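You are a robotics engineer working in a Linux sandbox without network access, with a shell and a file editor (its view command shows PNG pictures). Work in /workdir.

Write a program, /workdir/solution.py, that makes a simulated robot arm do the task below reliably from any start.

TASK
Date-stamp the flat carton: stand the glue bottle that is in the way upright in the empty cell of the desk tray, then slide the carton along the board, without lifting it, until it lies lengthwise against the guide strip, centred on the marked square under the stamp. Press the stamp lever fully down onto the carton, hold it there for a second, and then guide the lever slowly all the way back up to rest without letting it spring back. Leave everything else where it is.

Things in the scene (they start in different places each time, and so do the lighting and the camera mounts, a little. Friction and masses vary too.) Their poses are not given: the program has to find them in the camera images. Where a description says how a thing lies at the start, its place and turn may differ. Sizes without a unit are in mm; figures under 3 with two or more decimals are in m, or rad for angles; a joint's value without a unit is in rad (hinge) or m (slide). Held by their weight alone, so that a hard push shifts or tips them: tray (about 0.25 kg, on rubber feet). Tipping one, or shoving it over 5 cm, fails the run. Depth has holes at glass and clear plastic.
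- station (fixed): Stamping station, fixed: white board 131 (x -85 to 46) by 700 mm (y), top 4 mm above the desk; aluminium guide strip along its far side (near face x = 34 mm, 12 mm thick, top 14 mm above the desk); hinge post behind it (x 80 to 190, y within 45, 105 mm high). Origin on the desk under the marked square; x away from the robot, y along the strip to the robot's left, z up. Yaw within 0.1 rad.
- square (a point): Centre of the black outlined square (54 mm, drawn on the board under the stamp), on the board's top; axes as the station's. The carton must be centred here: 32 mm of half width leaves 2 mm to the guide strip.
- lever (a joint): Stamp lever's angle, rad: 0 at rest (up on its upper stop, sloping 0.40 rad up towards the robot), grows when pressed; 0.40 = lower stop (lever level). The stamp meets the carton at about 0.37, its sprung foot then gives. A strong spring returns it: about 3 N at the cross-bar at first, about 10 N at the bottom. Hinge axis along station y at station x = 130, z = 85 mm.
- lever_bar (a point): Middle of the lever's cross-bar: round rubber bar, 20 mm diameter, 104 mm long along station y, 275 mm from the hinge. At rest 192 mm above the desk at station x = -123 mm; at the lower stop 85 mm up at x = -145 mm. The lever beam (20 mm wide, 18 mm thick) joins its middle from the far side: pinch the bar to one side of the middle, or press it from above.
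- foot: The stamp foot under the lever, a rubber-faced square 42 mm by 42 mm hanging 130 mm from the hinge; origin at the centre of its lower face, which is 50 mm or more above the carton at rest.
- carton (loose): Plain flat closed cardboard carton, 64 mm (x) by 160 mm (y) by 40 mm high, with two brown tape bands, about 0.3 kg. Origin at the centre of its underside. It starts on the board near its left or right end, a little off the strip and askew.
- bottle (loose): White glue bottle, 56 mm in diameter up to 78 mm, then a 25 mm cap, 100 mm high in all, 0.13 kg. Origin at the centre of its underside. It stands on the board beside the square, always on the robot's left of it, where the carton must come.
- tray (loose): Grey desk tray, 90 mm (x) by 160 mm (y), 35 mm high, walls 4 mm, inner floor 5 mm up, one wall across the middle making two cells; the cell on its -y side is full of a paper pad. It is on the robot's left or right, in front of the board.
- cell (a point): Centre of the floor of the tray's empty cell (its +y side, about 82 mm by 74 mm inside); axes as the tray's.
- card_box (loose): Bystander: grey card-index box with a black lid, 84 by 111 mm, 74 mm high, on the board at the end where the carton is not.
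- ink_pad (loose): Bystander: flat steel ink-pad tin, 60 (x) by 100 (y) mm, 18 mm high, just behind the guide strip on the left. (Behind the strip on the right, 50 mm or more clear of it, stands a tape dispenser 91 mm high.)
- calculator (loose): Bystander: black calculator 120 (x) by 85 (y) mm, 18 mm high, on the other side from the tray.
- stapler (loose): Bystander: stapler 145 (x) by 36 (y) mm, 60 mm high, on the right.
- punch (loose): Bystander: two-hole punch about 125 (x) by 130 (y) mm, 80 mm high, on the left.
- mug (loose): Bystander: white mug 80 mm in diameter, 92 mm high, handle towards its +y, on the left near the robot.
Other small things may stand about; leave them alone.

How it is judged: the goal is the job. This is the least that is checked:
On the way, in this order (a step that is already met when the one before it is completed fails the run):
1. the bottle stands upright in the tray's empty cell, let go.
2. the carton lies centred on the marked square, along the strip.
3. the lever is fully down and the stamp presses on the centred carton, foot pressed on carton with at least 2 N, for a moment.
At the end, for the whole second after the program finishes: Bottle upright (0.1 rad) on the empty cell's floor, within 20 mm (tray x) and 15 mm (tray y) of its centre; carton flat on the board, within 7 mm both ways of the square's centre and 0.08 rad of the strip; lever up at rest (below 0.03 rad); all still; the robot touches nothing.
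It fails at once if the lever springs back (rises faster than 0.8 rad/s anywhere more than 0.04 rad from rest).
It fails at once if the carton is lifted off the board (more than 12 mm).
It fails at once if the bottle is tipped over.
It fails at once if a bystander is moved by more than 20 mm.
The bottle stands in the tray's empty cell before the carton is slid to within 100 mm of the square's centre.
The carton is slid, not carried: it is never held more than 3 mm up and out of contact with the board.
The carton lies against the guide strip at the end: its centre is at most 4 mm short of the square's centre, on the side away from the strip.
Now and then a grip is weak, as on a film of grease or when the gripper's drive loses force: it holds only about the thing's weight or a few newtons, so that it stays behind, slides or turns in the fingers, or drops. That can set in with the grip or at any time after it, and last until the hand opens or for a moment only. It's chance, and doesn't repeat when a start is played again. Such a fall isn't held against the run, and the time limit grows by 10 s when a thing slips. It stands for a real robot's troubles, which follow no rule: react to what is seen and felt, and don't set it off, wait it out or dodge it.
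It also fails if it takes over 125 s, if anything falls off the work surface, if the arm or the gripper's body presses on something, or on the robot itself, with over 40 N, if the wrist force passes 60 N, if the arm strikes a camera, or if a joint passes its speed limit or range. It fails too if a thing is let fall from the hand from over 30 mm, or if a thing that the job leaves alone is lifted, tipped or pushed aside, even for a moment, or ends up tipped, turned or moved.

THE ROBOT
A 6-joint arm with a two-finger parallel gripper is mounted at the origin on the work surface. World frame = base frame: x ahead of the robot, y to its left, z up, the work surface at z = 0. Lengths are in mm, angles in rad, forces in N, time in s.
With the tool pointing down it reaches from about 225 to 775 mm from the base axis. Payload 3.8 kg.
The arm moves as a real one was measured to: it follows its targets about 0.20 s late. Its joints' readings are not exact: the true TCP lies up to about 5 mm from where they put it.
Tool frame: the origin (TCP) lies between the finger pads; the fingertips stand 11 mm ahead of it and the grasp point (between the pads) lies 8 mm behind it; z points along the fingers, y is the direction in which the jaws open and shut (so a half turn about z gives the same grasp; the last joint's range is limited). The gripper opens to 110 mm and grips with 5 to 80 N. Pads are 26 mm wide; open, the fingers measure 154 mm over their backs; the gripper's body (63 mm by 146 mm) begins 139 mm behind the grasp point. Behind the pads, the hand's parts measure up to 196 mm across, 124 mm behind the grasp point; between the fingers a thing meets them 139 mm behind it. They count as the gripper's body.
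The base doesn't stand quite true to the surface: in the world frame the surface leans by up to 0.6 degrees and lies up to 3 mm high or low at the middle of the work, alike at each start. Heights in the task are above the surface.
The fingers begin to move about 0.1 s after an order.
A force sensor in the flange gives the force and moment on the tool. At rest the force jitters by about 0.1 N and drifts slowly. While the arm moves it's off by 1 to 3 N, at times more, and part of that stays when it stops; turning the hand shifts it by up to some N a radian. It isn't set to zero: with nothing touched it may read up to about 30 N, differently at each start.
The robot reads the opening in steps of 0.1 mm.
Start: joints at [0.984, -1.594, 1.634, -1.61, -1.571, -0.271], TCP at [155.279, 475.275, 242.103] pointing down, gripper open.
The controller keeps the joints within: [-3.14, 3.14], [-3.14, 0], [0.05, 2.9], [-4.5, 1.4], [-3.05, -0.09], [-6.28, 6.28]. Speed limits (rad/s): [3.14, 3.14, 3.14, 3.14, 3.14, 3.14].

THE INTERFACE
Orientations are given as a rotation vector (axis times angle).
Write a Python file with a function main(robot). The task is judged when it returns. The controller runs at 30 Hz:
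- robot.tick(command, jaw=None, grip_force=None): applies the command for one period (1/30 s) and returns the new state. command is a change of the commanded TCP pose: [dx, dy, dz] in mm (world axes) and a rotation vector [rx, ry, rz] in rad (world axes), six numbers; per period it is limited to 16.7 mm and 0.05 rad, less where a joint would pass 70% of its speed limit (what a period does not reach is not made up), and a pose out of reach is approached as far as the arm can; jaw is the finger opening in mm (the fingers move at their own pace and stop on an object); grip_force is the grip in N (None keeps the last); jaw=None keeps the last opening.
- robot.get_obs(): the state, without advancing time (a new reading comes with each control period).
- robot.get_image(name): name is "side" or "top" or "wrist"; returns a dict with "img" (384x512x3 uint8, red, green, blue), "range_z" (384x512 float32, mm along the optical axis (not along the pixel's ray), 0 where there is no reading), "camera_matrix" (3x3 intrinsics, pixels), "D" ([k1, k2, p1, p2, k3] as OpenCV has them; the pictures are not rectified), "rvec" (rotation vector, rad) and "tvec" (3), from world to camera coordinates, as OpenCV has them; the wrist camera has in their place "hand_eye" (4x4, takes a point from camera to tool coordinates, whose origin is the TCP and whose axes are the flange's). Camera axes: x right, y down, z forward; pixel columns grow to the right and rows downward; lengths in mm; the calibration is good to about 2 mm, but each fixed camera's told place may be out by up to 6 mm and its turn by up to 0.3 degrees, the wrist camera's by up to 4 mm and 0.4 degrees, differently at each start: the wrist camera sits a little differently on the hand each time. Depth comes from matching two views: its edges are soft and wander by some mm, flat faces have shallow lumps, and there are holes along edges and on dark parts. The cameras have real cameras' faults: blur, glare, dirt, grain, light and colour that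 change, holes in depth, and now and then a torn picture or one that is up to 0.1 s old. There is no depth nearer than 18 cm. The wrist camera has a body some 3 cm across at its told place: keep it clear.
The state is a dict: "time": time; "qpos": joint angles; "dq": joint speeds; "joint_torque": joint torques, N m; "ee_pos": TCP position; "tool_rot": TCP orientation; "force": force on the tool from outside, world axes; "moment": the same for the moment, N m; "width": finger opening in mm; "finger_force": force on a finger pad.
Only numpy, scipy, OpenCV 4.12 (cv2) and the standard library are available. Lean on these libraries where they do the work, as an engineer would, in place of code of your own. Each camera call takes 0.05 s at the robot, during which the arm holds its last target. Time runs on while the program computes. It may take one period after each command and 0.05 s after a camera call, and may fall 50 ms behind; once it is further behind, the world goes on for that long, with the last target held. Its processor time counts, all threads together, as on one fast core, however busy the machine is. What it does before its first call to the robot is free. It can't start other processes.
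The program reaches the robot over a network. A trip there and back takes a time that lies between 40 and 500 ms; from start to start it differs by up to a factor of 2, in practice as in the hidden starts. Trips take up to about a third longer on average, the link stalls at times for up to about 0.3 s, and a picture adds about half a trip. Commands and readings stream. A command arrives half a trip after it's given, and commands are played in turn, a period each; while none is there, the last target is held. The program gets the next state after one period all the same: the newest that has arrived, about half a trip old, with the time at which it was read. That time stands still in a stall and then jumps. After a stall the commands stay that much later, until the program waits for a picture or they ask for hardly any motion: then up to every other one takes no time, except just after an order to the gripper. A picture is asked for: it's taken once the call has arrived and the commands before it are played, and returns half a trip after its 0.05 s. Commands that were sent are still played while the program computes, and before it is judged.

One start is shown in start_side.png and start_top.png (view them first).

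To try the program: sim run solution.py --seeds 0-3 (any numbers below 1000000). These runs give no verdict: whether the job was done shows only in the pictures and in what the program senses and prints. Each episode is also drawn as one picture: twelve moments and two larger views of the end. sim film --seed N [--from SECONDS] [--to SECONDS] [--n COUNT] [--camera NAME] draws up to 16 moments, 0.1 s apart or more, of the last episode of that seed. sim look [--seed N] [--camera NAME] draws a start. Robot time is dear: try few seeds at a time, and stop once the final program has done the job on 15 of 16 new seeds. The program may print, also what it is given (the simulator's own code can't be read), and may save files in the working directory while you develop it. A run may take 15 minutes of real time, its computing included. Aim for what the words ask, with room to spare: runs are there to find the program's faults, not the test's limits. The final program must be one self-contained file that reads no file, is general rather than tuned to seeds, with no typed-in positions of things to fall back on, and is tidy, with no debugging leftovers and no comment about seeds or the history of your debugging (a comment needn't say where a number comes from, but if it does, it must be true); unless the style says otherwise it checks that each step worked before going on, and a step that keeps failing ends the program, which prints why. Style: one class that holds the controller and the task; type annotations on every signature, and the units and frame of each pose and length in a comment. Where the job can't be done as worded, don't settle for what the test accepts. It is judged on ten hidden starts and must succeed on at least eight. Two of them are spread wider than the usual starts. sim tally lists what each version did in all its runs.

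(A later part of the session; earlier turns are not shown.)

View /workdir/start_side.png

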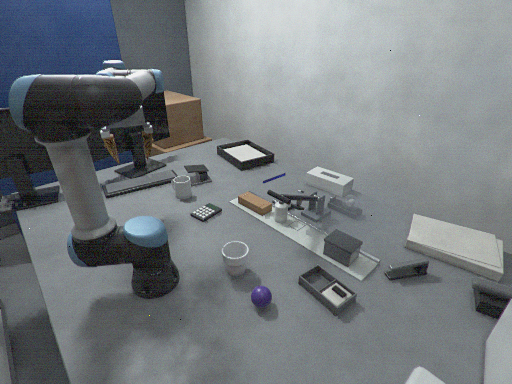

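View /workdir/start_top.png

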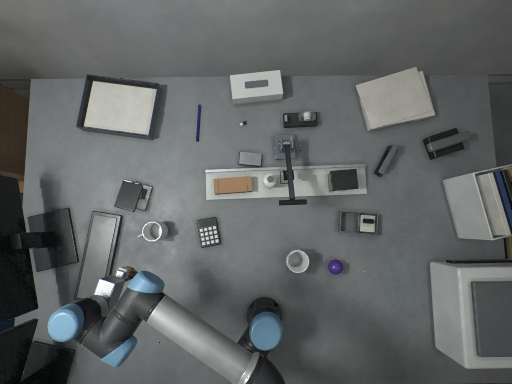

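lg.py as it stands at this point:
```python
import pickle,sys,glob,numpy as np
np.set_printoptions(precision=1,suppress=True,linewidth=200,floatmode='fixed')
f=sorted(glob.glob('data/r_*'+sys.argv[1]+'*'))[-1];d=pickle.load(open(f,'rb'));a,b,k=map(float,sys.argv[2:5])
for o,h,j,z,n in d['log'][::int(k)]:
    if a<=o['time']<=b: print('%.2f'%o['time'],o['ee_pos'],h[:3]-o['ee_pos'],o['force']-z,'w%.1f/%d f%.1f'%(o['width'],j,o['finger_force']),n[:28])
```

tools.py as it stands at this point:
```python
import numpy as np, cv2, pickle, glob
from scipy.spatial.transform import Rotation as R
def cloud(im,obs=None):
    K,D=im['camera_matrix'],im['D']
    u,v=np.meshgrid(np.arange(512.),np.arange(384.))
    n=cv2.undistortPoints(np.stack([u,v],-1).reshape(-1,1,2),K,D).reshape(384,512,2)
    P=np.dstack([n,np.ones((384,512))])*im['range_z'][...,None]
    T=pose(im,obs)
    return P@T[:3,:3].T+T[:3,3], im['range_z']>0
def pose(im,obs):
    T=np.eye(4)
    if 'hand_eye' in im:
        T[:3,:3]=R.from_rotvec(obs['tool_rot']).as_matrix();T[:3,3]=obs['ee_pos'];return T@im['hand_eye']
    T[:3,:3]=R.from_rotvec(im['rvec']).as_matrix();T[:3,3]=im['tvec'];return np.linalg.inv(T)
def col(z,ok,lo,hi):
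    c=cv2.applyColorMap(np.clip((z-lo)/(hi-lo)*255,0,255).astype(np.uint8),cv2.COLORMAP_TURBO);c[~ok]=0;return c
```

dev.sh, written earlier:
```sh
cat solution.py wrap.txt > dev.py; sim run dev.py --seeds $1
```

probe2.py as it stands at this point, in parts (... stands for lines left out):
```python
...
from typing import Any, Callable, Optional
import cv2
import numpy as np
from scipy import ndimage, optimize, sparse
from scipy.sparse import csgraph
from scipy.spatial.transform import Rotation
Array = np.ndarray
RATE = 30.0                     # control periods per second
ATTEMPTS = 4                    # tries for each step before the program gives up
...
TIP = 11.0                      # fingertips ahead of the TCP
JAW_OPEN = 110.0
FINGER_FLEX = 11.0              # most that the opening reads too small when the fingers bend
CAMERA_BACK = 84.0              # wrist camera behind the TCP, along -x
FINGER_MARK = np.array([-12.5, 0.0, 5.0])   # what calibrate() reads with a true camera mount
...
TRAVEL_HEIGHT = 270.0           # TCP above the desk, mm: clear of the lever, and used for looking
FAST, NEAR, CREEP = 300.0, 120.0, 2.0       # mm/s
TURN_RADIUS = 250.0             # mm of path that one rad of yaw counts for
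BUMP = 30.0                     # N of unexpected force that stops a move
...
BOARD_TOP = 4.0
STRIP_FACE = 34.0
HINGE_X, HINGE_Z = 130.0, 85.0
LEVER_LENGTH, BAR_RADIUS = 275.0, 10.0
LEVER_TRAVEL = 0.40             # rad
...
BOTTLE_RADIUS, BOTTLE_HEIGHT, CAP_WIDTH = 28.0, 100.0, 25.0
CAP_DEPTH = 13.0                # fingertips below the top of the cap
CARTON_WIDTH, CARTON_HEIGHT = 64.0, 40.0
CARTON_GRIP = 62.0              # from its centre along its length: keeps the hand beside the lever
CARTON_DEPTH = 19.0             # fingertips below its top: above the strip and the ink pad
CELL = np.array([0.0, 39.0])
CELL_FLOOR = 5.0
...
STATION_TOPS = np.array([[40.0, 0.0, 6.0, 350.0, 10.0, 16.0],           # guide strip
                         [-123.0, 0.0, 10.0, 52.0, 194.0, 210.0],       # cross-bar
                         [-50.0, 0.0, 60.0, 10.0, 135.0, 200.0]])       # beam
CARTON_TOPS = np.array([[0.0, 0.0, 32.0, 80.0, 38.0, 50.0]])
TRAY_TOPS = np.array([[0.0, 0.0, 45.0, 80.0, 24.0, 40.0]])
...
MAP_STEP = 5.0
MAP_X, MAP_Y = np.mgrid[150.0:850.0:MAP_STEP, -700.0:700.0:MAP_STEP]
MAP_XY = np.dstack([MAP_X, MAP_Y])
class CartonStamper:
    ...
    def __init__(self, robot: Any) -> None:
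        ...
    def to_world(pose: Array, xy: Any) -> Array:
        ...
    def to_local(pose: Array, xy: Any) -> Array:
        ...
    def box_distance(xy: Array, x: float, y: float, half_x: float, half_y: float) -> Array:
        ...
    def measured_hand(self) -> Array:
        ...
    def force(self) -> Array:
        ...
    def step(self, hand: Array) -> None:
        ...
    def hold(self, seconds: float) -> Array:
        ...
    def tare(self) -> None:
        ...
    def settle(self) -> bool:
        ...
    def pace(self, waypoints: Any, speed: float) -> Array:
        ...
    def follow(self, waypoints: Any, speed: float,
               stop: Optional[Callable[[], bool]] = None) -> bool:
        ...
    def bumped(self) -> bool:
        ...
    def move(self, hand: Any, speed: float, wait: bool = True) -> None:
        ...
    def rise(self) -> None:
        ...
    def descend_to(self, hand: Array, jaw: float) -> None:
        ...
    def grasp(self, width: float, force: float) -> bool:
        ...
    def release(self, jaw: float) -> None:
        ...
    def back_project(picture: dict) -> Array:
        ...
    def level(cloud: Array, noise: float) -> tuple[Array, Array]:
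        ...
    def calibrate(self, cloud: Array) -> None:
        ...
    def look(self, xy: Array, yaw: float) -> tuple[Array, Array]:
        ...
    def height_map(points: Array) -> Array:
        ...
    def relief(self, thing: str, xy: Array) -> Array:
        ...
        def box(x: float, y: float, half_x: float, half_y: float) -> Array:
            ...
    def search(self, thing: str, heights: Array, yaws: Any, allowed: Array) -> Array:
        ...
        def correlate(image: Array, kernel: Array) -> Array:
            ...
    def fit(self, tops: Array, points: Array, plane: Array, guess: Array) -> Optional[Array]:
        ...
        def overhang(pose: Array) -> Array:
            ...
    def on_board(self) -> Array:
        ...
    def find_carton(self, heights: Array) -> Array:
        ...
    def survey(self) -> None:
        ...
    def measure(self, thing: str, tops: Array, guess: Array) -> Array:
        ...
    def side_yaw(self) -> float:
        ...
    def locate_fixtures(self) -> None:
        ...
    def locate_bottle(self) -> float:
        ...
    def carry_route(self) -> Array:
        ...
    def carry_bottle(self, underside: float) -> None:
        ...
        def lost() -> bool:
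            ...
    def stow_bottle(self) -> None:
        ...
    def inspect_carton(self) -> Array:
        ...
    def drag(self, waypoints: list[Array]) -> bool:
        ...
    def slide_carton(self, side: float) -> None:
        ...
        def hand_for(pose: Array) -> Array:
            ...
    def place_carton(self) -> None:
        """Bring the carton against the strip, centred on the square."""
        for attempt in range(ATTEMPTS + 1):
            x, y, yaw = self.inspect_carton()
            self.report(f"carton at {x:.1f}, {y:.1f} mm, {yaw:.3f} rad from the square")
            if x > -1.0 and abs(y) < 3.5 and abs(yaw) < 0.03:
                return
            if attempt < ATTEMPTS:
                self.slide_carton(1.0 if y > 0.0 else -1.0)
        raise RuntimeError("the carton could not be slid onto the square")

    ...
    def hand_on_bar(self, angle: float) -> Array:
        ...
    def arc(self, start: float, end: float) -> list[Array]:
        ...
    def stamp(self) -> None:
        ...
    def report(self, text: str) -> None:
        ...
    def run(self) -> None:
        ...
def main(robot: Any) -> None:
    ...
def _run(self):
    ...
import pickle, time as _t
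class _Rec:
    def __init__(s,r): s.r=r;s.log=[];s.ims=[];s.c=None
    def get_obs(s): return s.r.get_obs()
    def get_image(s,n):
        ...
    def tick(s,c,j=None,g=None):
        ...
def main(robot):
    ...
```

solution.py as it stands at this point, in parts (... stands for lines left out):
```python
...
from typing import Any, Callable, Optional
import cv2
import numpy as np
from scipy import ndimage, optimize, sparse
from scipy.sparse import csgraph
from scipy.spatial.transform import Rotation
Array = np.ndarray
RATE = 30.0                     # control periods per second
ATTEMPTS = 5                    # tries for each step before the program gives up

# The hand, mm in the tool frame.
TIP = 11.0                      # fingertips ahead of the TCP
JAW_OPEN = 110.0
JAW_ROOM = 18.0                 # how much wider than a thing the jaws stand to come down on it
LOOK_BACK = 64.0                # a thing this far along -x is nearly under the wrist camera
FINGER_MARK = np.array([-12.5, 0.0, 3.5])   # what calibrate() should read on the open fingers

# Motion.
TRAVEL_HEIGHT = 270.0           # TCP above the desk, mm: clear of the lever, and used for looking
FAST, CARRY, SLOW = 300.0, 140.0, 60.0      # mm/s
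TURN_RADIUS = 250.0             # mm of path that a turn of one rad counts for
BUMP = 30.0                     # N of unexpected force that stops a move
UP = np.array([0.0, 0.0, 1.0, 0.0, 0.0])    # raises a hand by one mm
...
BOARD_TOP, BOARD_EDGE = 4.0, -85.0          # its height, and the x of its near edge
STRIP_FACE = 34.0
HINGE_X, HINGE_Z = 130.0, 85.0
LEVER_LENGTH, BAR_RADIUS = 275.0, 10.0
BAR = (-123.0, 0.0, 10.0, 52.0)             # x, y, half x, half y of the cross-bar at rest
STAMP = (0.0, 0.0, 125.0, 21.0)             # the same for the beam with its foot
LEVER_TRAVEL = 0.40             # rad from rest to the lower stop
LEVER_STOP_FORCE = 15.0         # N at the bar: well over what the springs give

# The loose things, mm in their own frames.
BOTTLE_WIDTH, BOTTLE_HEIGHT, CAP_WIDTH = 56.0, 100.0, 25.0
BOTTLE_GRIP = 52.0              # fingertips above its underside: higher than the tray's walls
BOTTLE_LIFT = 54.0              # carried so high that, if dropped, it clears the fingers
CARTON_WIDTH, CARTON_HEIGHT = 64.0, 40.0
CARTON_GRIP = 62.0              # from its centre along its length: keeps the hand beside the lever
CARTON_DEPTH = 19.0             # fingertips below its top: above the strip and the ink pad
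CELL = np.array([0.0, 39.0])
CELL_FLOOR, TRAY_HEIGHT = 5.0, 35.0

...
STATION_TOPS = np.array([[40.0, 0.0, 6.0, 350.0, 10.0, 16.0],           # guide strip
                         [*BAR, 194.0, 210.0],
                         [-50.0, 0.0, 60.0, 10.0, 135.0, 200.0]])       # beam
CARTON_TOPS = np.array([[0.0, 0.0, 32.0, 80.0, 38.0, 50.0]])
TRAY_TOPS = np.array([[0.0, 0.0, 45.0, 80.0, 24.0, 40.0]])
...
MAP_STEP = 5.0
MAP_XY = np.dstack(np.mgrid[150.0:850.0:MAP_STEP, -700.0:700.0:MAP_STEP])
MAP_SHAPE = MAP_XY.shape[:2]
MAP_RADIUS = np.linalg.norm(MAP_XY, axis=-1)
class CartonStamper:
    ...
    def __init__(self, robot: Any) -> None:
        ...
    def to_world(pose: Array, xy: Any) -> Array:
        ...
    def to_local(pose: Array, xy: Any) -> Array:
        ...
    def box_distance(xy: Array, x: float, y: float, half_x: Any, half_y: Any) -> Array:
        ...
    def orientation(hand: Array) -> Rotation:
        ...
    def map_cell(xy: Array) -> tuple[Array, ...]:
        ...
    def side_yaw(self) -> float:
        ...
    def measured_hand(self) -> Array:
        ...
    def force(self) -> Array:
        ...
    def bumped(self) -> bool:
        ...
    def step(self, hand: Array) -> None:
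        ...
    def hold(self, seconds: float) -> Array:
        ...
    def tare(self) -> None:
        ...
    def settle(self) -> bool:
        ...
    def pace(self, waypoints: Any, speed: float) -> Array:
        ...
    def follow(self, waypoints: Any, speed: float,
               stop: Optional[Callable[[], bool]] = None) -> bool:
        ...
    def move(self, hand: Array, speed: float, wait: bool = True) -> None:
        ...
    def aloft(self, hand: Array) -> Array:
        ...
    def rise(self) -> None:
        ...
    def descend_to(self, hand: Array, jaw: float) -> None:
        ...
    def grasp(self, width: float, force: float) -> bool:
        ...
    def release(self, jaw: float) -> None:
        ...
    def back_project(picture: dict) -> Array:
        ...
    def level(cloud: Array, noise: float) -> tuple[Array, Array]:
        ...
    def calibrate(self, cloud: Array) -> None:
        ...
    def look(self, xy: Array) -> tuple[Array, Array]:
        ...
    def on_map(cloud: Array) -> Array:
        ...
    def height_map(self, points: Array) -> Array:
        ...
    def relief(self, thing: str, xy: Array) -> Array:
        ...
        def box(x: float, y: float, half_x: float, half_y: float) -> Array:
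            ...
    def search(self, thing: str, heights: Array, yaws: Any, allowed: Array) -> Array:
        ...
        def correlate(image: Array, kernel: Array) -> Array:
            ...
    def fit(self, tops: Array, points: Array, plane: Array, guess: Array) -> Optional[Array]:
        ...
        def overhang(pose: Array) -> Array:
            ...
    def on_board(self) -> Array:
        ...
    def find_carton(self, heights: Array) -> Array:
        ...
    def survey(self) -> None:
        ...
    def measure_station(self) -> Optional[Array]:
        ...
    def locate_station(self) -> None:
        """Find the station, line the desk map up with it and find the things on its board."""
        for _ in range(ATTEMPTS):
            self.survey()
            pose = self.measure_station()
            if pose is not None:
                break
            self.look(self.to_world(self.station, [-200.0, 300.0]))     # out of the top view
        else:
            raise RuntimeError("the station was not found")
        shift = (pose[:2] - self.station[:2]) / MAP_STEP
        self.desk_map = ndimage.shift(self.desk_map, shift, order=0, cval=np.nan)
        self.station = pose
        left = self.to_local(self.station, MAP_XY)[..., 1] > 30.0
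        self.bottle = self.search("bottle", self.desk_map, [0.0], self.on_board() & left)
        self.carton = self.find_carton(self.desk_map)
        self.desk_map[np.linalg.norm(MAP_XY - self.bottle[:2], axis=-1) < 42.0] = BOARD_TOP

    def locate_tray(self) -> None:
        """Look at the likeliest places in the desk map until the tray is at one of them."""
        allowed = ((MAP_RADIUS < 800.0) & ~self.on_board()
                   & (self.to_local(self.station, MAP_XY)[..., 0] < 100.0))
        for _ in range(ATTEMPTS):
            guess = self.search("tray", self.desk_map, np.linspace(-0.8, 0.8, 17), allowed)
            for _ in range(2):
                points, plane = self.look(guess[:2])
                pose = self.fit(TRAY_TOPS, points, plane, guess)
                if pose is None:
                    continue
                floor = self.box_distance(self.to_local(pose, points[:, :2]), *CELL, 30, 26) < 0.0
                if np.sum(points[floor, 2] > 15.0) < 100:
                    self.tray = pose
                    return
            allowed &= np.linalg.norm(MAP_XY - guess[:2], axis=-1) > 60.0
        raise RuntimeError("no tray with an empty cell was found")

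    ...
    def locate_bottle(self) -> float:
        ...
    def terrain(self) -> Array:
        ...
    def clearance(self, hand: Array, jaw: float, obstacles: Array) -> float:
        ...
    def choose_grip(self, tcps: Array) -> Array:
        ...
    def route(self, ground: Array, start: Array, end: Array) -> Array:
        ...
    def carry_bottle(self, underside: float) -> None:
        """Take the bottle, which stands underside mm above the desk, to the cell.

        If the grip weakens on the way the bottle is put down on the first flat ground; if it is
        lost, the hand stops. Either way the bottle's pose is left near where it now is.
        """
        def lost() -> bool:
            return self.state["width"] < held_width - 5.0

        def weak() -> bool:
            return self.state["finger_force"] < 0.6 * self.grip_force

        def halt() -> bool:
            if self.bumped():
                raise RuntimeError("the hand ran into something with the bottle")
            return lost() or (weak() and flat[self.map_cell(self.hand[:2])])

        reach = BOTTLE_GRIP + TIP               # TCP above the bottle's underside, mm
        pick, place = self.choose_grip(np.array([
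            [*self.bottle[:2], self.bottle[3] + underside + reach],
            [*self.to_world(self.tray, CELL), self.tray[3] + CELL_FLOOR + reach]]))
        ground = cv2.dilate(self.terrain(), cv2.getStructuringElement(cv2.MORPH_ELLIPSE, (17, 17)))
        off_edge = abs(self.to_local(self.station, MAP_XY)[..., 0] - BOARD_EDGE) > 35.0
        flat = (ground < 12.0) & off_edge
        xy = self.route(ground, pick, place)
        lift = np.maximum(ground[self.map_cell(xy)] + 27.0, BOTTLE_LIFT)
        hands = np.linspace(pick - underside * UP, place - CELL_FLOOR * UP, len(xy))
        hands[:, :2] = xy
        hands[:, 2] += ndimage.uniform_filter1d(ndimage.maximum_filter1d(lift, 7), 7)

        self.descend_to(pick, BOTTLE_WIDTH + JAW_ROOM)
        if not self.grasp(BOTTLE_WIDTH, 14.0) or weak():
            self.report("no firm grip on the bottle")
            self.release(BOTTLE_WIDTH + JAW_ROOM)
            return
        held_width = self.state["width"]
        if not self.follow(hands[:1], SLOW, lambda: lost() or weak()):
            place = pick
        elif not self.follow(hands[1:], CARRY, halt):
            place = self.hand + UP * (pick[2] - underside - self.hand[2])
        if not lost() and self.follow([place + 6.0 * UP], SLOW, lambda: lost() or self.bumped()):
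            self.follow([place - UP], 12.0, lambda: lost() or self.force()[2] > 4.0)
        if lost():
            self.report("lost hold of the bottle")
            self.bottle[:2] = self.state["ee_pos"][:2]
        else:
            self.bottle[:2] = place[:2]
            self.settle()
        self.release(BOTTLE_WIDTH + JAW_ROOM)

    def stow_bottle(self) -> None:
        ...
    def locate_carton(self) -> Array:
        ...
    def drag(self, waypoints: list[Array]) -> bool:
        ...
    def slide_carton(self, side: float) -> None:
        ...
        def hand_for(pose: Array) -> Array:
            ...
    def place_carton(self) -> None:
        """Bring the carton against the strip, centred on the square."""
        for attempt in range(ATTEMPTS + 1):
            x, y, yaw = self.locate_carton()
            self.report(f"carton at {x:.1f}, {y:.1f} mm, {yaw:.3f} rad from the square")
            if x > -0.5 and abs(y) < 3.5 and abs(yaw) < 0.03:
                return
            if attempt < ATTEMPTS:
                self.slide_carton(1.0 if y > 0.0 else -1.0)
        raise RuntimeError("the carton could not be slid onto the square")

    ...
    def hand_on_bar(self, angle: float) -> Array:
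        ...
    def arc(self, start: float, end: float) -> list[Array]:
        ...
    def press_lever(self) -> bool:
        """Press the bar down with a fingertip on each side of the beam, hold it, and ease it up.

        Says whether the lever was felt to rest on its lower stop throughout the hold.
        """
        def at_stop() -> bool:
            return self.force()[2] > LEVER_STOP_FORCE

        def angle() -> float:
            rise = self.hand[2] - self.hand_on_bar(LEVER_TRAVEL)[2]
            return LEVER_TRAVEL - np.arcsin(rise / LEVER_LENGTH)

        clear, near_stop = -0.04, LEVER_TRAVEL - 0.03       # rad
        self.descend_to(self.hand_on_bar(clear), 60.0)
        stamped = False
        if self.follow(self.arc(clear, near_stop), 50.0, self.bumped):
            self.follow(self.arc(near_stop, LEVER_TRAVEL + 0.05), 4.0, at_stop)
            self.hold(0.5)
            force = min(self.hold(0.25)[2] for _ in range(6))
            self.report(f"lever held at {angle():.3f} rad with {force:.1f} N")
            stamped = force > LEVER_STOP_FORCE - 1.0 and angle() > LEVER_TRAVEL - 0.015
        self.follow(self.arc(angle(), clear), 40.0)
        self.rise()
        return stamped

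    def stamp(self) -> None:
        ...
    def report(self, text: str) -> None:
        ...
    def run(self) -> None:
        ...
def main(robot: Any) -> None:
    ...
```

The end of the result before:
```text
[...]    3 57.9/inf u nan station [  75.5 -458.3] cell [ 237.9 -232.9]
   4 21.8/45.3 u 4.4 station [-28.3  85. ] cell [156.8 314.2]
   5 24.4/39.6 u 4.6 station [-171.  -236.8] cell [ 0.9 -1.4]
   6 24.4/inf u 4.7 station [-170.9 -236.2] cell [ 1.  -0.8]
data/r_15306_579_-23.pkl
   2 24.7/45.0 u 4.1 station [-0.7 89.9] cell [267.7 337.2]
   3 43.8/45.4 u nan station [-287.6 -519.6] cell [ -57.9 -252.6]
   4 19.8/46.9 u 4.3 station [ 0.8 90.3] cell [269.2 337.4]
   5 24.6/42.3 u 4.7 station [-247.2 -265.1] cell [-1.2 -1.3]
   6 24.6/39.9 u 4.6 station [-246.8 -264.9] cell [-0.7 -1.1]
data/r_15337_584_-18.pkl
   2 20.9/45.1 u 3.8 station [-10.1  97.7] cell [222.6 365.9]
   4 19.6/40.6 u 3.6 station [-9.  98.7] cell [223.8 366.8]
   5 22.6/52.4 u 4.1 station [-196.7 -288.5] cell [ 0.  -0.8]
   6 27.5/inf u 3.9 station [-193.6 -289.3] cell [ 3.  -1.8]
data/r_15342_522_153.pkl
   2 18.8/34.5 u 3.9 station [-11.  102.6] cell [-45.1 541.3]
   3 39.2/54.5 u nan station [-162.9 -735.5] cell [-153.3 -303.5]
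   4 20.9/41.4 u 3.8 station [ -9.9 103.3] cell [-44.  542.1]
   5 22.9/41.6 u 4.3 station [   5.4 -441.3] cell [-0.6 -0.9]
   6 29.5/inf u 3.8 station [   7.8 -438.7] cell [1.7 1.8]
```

```bash
cd /workdir; bash dev.sh 14-18
```

```text
seed 14: ran (62.87 s, 1.44 s of it while the program computed)
  peaks (forces smoothed over 0.04 s; joint_speed as a share of its limit): {'wrist_N': 21.52, 'joint_speed': 0.36}
  printed:
     10.9 s  bottle [ 195.5 -307.3] mm from the cell, 3.9 mm up
     24.5 s  bottle [-0.6  0.9] mm from the cell, 4.2 mm up
     26.8 s  carton at -24.1, 230.3 mm, 0.092 rad from the square
     40.9 s  carton at 2.1, -0.5 mm, 0.004 rad from the square
     52.9 s  lever held at 0.421 rad with 20.4 N
     61.2 s  carton at 0.8, -0.9 mm, 0.005 rad from the square
     61.2 s  done
    data/r_15464_604_-117.pkl station [ 6.0454e+02 -1.1703e+02  7.0000e-02 -2.5700e+00] tray [ 3.6985e+02  2.1545e+02  6.0000e-02 -3.6000e-01] mount [3.4 0.1 0.1]
seed 15: ran (69.85 s, 1.47 s of it while the program computed)
  peaks (forces smoothed over 0.04 s; joint_speed as a share of its limit): {'wrist_N': 19.53, 'joint_speed': 0.34}
  printed:
     12.0 s  bottle [290.1 424.4] mm from the cell, 3.5 mm up
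     27.9 s  bottle [-1.2 -1.1] mm from the cell, 3.7 mm up
     31.7 s  carton at -31.3, 222.7 mm, 0.134 rad from the square
     46.3 s  carton at 1.8, -0.4 mm, -0.001 rad from the square
     59.5 s  lever held at 0.438 rad with 19.0 N
     68.2 s  carton at 0.6, -0.6 mm, -0.000 rad from the square
     68.2 s  done
    data/r_15468_586_121.pkl station [ 5.8665e+02  1.2115e+02 -6.0000e-02  9.1000e-01] tray [ 3.4025e+02 -2.9251e+02  8.0000e-02 -2.2100e+00] mount [ 1.2  4.5 -1.5]
seed 16: ran (65.82 s, 1.44 s of it while the program computed)
  peaks (forces smoothed over 0.04 s; joint_speed as a share of its limit): {'wrist_N': 23.11, 'joint_speed': 0.35}
  printed:
     11.9 s  bottle [163.1 400.3] mm from the cell, 3.7 mm up
     27.4 s  bottle [ 0. -1.] mm from the cell, 4.1 mm up
     29.6 s  carton at -35.6, -224.7 mm, 0.143 rad from the square
     42.5 s  carton at 2.0, 0.2 mm, 0.012 rad from the square
     55.3 s  lever held at 0.427 rad with 22.2 N
     64.1 s  carton at 0.7, 0.0 mm, 0.007 rad from the square
     64.1 s  done
    data/r_15465_567_30.pkl station [ 5.679e+02  3.085e+01 -1.000e-02 -4.000e-02] tray [ 3.7542e+02 -3.0242e+02 -7.0000e-02 -2.7600e+00] mount [ 3.8  1.3 -1.1]
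seed 17: ran (62.45 s, 1.37 s of it while the program computed)
  peaks (forces smoothed over 0.04 s; joint_speed as a share of its limit): {'wrist_N': 24.72, 'joint_speed': 0.36}
  printed:
     10.4 s  bottle [228.5 276.6] mm from the cell, 4.1 mm up
     24.6 s  bottle [ 0.7 -1.1] mm from the cell, 4.4 mm up
     27.5 s  carton at -30.3, 226.1 mm, 0.046 rad from the square
     40.5 s  carton at 1.4, -1.0 mm, -0.004 rad from the square
     52.7 s  lever held at 0.424 rad with 23.3 N
     60.9 s  carton at 0.4, -0.7 mm, -0.001 rad from the square
     60.9 s  done
    data/r_15464_565_-62.pkl station [ 5.6593e+02 -6.2960e+01 -1.0000e-02 -1.8100e+00] tray [ 3.7879e+02 -3.1147e+02  1.1000e-01 -4.1600e+00] mount [-0.4  1.4 -0.7]
seed 18: ran (64.47 s, 1.56 s of it while the program computed)
  peaks (forces smoothed over 0.04 s; joint_speed as a share of its limit): {'wrist_N': 22.12, 'joint_speed': 0.35}
  printed:
     10.9 s  bottle [258.5 330.7] mm from the cell, 3.9 mm up
     25.7 s  bottle [-1.  -0.7] mm from the cell, 4.3 mm up
     28.9 s  carton at -29.9, 216.5 mm, -0.104 rad from the square
     42.3 s  carton at 2.0, -0.7 mm, 0.000 rad from the square
     54.5 s  lever held at 0.424 rad with 21.2 N
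     62.8 s  carton at 0.9, -0.8 mm, 0.000 rad from the square
     62.8 s  done
    data/r_15529_560_-14.pkl station [ 5.6012e+02 -1.4320e+01 -6.0000e-02 -8.0000e-01] tray [ 3.3760e+02 -3.3667e+02  1.1000e-01 -3.5900e+00] mount [ 4.1  0.1 -1.3]
seed 14 drawn, picture: /workdir/pics/film_18_14.png
seed 15 drawn, picture: /workdir/pics/film_18_15.png
seed 16 drawn, picture: /workdir/pics/film_18_16.png
seed 17 drawn, picture: /workdir/pics/film_18_17.png
seed 18 drawn, picture: /workdir/pics/film_18_18.png
5 run
```

```bash
cd /workdir; python3 lg.py 586_121 51 58.5 6; cat > sq.py <<'E'
import pickle,glob,numpy as np,cv2,solution as S
from tools import pose,R
t=[]
for f in sorted(glob.glob('data/r_*'))[-10:]:
    d=pickle.load(open(f,'rb'));n,im,o=d['ims'][4];st=d['station']
    T=pose(im,o);T[:3,3]-=R.from_rotvec(o['tool_rot']).apply(np.median(d['mount'],0));T=np.linalg.inv(T)
    g=np.dstack(np.mgrid[45:-45:-.25,45:-45:-.25]);W=S.CartonStamper.to_world(st,g).reshape(-1,2)
    P=np.c_[W,np.full(len(W),st[3]+4)];uv=cv2.projectPoints(P,cv2.Rodrigues(T[:3,:3])[0],T[:3,3],im['camera_matrix'],im['D'])[0].reshape(360,360,2).astype(np.float32)
    a=cv2.remap(im['img'][...,::-1].copy(),uv[...,0],uv[...,1],cv2.INTER_CUBIC)
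    cv2.rectangle(a,(72,72),(288,288),(0,0,255),1);cv2.line(a,(0,44),(360,44),(0,255,0),1);t.append(a)
cv2.imwrite('pics/t.png',np.vstack([np.hstack(t[:5]),np.hstack(t[5:])]))
E
python3 sq.py
```

View /workdir/pics/t.png

```text
51.02 [465.0 128.9 212.6] [ -8.9   0.6 -21.9] [ 0.7  0.1 -0.3] w59.9/60 f0.4 follow<press_lever<stamp<run
51.23 [461.4 129.2 203.9] [ -8.5   0.5 -22.6] [ 1.0 -0.0  2.2] w59.9/60 f1.2 follow<press_lever<stamp<run
51.42 [457.8 129.4 194.8] [ -7.7   0.4 -22.9] [1.1 0.3 2.7] w59.9/60 f1.4 follow<press_lever<stamp<run
51.62 [454.6 129.6 185.5] [ -6.9   0.4 -23.2] [0.4 1.1 2.3] w59.9/60 f1.5 follow<press_lever<stamp<run
51.82 [451.7 129.8 176.6] [ -6.3   0.3 -23.8] [0.6 0.5 2.9] w59.9/60 f1.7 follow<press_lever<stamp<run
52.02 [449.0 130.0 166.7] [ -5.3   0.2 -23.6] [1.2 0.5 3.6] w59.9/60 f1.9 follow<press_lever<stamp<run
52.23 [446.7 130.1 157.1] [ -4.5   0.2 -23.8] [-0.1  1.3  3.3] w59.9/60 f2.1 follow<press_lever<stamp<run
52.42 [444.8 130.3 147.9] [ -3.8   0.1 -24.3] [-0.2  0.8  4.5] w59.9/60 f2.2 follow<press_lever<stamp<run
52.63 [443.1 130.4 137.4] [ -2.7   0.0 -21.7] [0.2 0.9 4.8] w59.9/60 f2.4 follow<press_lever<stamp<run
52.83 [441.9 130.5 128.0] [ -1.5  -0.0 -13.1] [0.0 1.1 4.9] w59.9/60 f2.6 follow<press_lever<stamp<run
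53.03 [441.0 130.6 119.1] [-0.7 -0.1 -5.0] [-0.4  1.5  4.7] w59.9/60 f2.7 follow<press_lever<stamp<run
53.23 [440.7 130.6 116.0] [-0.5 -0.1 -2.7] [-0.5  1.3  5.3] w59.9/60 f2.7 follow<press_lever<stamp<run
53.43 [440.7 130.6 114.9] [-0.5 -0.2 -2.3] [-0.4  1.2  5.6] w59.9/60 f2.8 follow<press_lever<stamp<run
53.62 [440.6 130.6 114.1] [-0.4 -0.2 -2.4] [-0.2  1.3  5.2] w59.9/60 f2.8 follow<press_lever<stamp<run
53.83 [440.6 130.6 113.2] [-0.4 -0.2 -2.3] [-0.0  1.1  5.2] w59.9/60 f2.8 follow<press_lever<stamp<run
54.02 [440.6 130.7 112.6] [-0.5 -0.2 -2.4] [-0.4  1.2  6.1] w59.9/60 f3.2 follow<press_lever<stamp<run
54.23 [440.5 130.6 111.7] [-0.5 -0.2 -2.4] [-0.5  1.3  6.2] w59.9/60 f3.3 follow<press_lever<stamp<run
54.42 [440.5 130.6 111.0] [-0.5 -0.1 -2.4] [-0.6  0.8  6.8] w59.9/60 f3.4 follow<press_lever<stamp<run
54.62 [440.5 130.7 110.2] [-0.5 -0.2 -2.4] [-0.8  1.3  7.2] w59.9/60 f3.5 follow<press_lever<stamp<run
54.83 [440.5 130.7 109.4] [-0.5 -0.2 -2.5] [-0.3  1.0  7.0] w59.9/60 f3.6 follow<press_lever<stamp<run
55.02 [440.4 130.7 108.6] [-0.5 -0.2 -2.4] [-0.6  1.2  7.5] w59.9/60 f3.7 follow<press_lever<stamp<run
55.21 [440.4 130.7 107.9] [-0.5 -0.2 -2.5] [-0.4  1.4  7.7] w59.9/60 f3.8 follow<press_lever<stamp<run
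55.43 [440.4 130.7 107.0] [-0.5 -0.2 -2.5] [-0.3  1.3  7.4] w59.9/60 f3.9 follow<press_lever<stamp<run
55.62 [440.4 130.7 106.3] [-0.5 -0.2 -2.5] [-0.5  1.4  7.6] w59.9/60 f4.0 follow<press_lever<stamp<run
55.83 [440.3 130.7 105.5] [-0.5 -0.2 -2.5] [-0.3  1.3  7.6] w59.9/60 f4.1 follow<press_lever<stamp<run
56.03 [440.3 130.7 104.6] [-0.5 -0.2 -2.5] [-0.5  1.4  7.8] w59.9/60 f4.2 follow<press_lever<stamp<run
56.23 [440.3 130.7 103.9] [-0.5 -0.2 -2.5] [-0.4  1.8  8.4] w59.9/60 f4.3 follow<press_lever<stamp<run
56.42 [440.3 130.7 103.1] [-0.5 -0.2 -2.5] [-0.4  1.6  8.8] w59.9/60 f4.4 follow<press_lever<stamp<run
56.63 [440.3 130.7 102.3] [-0.5 -0.2 -2.5] [-1.0  1.6  9.3] w59.9/60 f4.6 follow<press_lever<stamp<run
56.83 [440.3 130.7 101.5] [-0.6 -0.2 -2.6] [-0.9  1.7 10.1] w59.9/60 f4.9 follow<press_lever<stamp<run
57.01 [440.4 130.7 100.9] [-0.6 -0.2 -2.8] [-1.1  1.7 11.3] w59.9/60 f5.7 follow<press_lever<stamp<run
57.23 [440.5 130.7 100.2] [-0.7 -0.2 -2.8] [-1.5  1.8 13.5] w59.9/60 f6.8 follow<press_lever<stamp<run
57.41 [440.5 130.7  99.5] [-0.8 -0.2 -3.0] [-1.8  2.0 15.1] w59.9/60 f7.5 follow<press_lever<stamp<run
57.63 [440.6 130.7  98.8] [-0.8 -0.2 -2.2] [-2.0  1.7 16.9] w59.9/60 f8.6 hold<press_lever<stamp<run
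57.83 [440.7 130.7  98.2] [-0.9 -0.2 -1.6] [-2.1  1.8 18.5] w59.9/60 f9.4 hold<press_lever<stamp<run
58.03 [440.7 130.7  97.9] [-1.0 -0.2 -1.3] [-2.4  1.6 19.1] w59.9/60 f9.6 hold<<genexpr><press_lever<s
58.21 [440.7 130.7  97.9] [-1.0 -0.2 -1.3] [-2.5  1.7 19.1] w59.9/60 f9.6 hold<<genexpr><press_lever<s
58.43 [440.7 130.7  97.9] [-1.0 -0.2 -1.3] [-2.4  1.6 19.3] w59.9/60 f9.6 hold<<genexpr><press_lever<s
```

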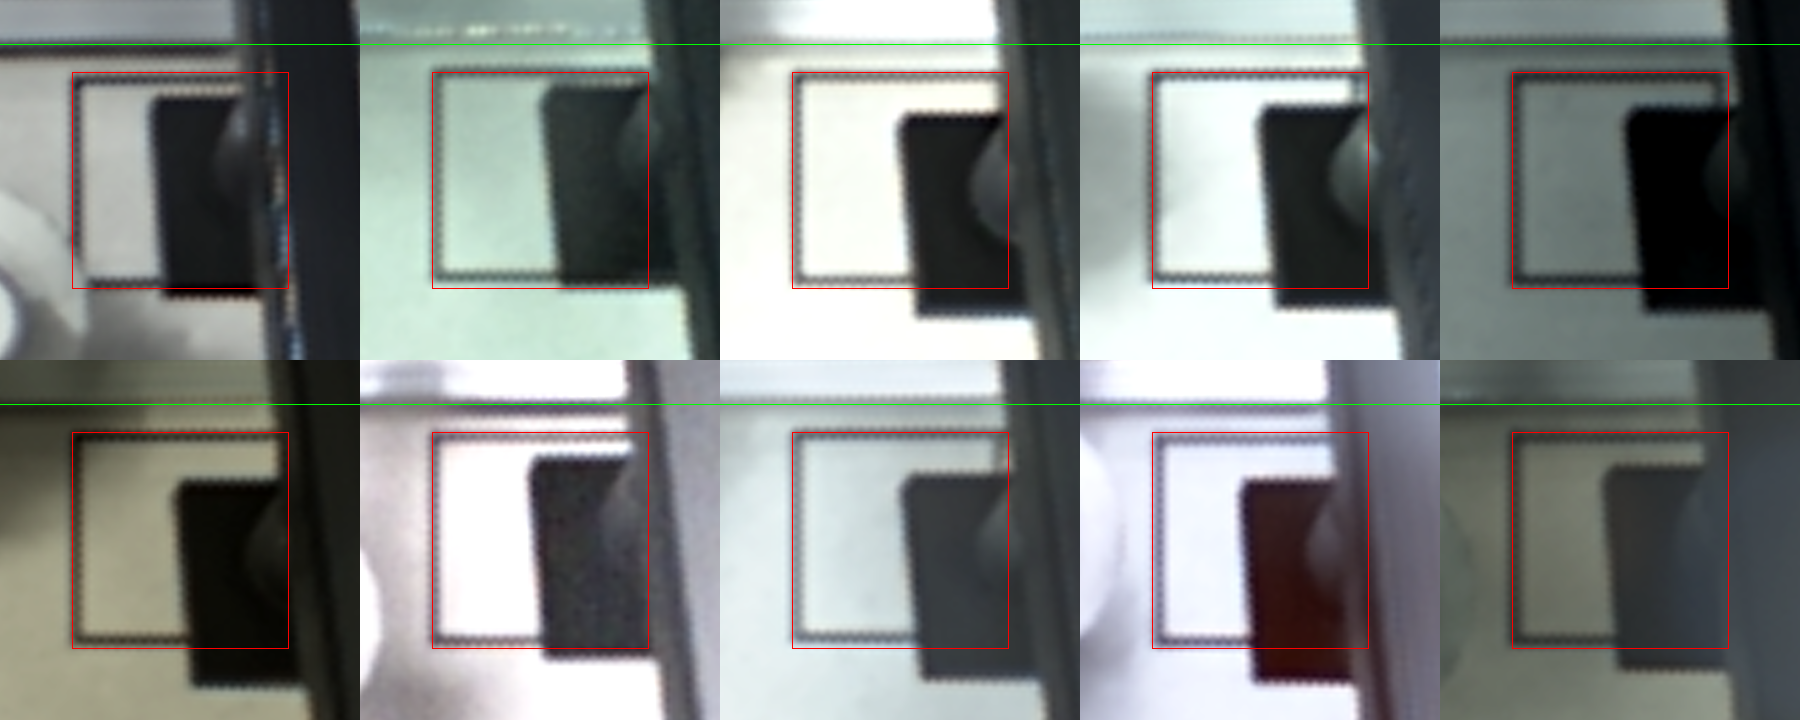

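```bash
cd /workdir; cat > scan.py <<'E'
import pickle,glob,sys,numpy as np
np.set_printoptions(precision=1,suppress=True,linewidth=200)
for f in sorted(glob.glob('data/r_*'))[-int(sys.argv[1]):]:
    d=pickle.load(open(f,'rb'));L=d['log'];m=np.array(d['mount'])
    g=lambda k,fn:np.array([fn(o,h,z) for o,h,j,z,n in L if k(n,j)])
    b=g(lambda n,j:'carry' in n and j==42 and 'grasp' not in n,lambda o,h,z:[o['finger_force'],o['width'],np.linalg.norm(o['force']-z)])
    c=g(lambda n,j:n.startswith('drag'),lambda o,h,z:[o['finger_force'],o['width'],(o['force']-z)[2]])
    fr=g(lambda n,j:'move' in n or 'rise' in n,lambda o,h,z:np.linalg.norm(o['force']-z))
    s=g(lambda n,j:'slide' in n,lambda o,h,z:np.linalg.norm(o['force']-z))
    t=np.array([o['time'] for o,*_ in L])
    print(f[7:-4],'mount spread',np.ptp(m,axis=0),'bottle',b.min(0)[:2],b.max(0),'carton',(c.min(0)[:2],np.percentile(c[25:,2],[2,50,98])) if len(c) else '','strip %.0f'%(s.max() if len(s) else 0),'free %.1f'%fr.max())
E
python3 scan.py 10
python3 - <<'E'
s=open('/workdir/solution.py').read()
s=s.replace("LEVER_TRAVEL + 0.05), 4.0","LEVER_TRAVEL + 0.07), 4.0")
s=s.replace("np.array([-12.5, 0.0, 3.5])","np.array([-11.5, 0.0, 3.5])")
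s=s.replace("x > -0.5 and","x > -1.0 and")
s=s.replace("BOTTLE_LIFT = 54.0              # carried so high that, if dropped, it clears the fingers","BOTTLE_LIFT = 58.0              # carried this far above the desk: if dropped, it clears the fingers")
s=s.replace('''        if not self.follow(hands[:1], SLOW, lambda: lost() or weak()):
            place = pick
''','''        if self.follow(hands[:1], SLOW, lambda: lost() or weak()):
            self.settle()
        if lost() or weak():
            place = pick
''')
s=s.replace('''        for _ in range(ATTEMPTS):
            view = self.bottle[:2]
''','''        for aside in ([0, 0], [0, 0], [0, 90], [70, 0], [-70, 0], [0, 0]):
            view = self.bottle[:2] + aside
''')
s=s.replace("for _ in range(6))","for _ in range(7))")
open('/workdir/solution.py','w').write(s)
E
```

```text
15243_559_1 mount spread [0.2 0.1 0.7] bottle [14.  53.7] [14.  53.7  3.6] carton (array([20. , 62.2]), array([1.8, 2.8, 3.8])) strip 16 free 5.4
15304_543_-97 mount spread [0.1 0.2 0.9] bottle [14.  53.7] [14.  53.7 11.4] carton  strip 0 free 2.8
15306_579_-23 mount spread [0.2 0.1 0.6] bottle [14.  53.7] [14.  53.7 11.8] carton  strip 0 free 3.5
15337_584_-18 mount spread [0.2 0.1 0.3] bottle [14.  53.7] [14.  53.7  5.4] carton (array([20. , 62.2]), array([1.4, 2.6, 3.3])) strip 15 free 5.6
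15342_522_153 mount spread [0.4 0.1 0.7] bottle [14.  53.7] [14.  53.7  4.8] carton (array([20. , 62.2]), array([1.5, 2.8, 4. ])) strip 17 free 4.6
15464_565_-62 mount spread [0.1 0.1 1.1] bottle [14.  53.9] [14.  53.9  9. ] carton (array([20. , 62.2]), array([2.3, 3.5, 4.4])) strip 14 free 6.2
15464_604_-117 mount spread [0.1 0.2 0.8] bottle [14.  53.9] [14.  53.9  3.1] carton (array([20. , 62.2]), array([3.6, 4.3, 5.1])) strip 14 free 7.5
15465_567_30 mount spread [0.1 0.1 0.5] bottle [14.  53.6] [14.  53.6  3.8] carton (array([20. , 62.2]), array([2.2, 3.2, 4.3])) strip 16 free 7.0
15468_586_121 mount spread [0.2 0.2 0.7] bottle [14.  53.7] [14.  53.7  2.8] carton (array([20. , 62.2]), array([0.9, 1.8, 2.5])) strip 9 free 5.0
15529_560_-14 mount spread [0.1 0.2 0.5] bottle [14.  53.7] [14.  53.7  6.3] carton (array([20. , 62.2]), array([2.7, 3.8, 4.5])) strip 14 free 7.5
```

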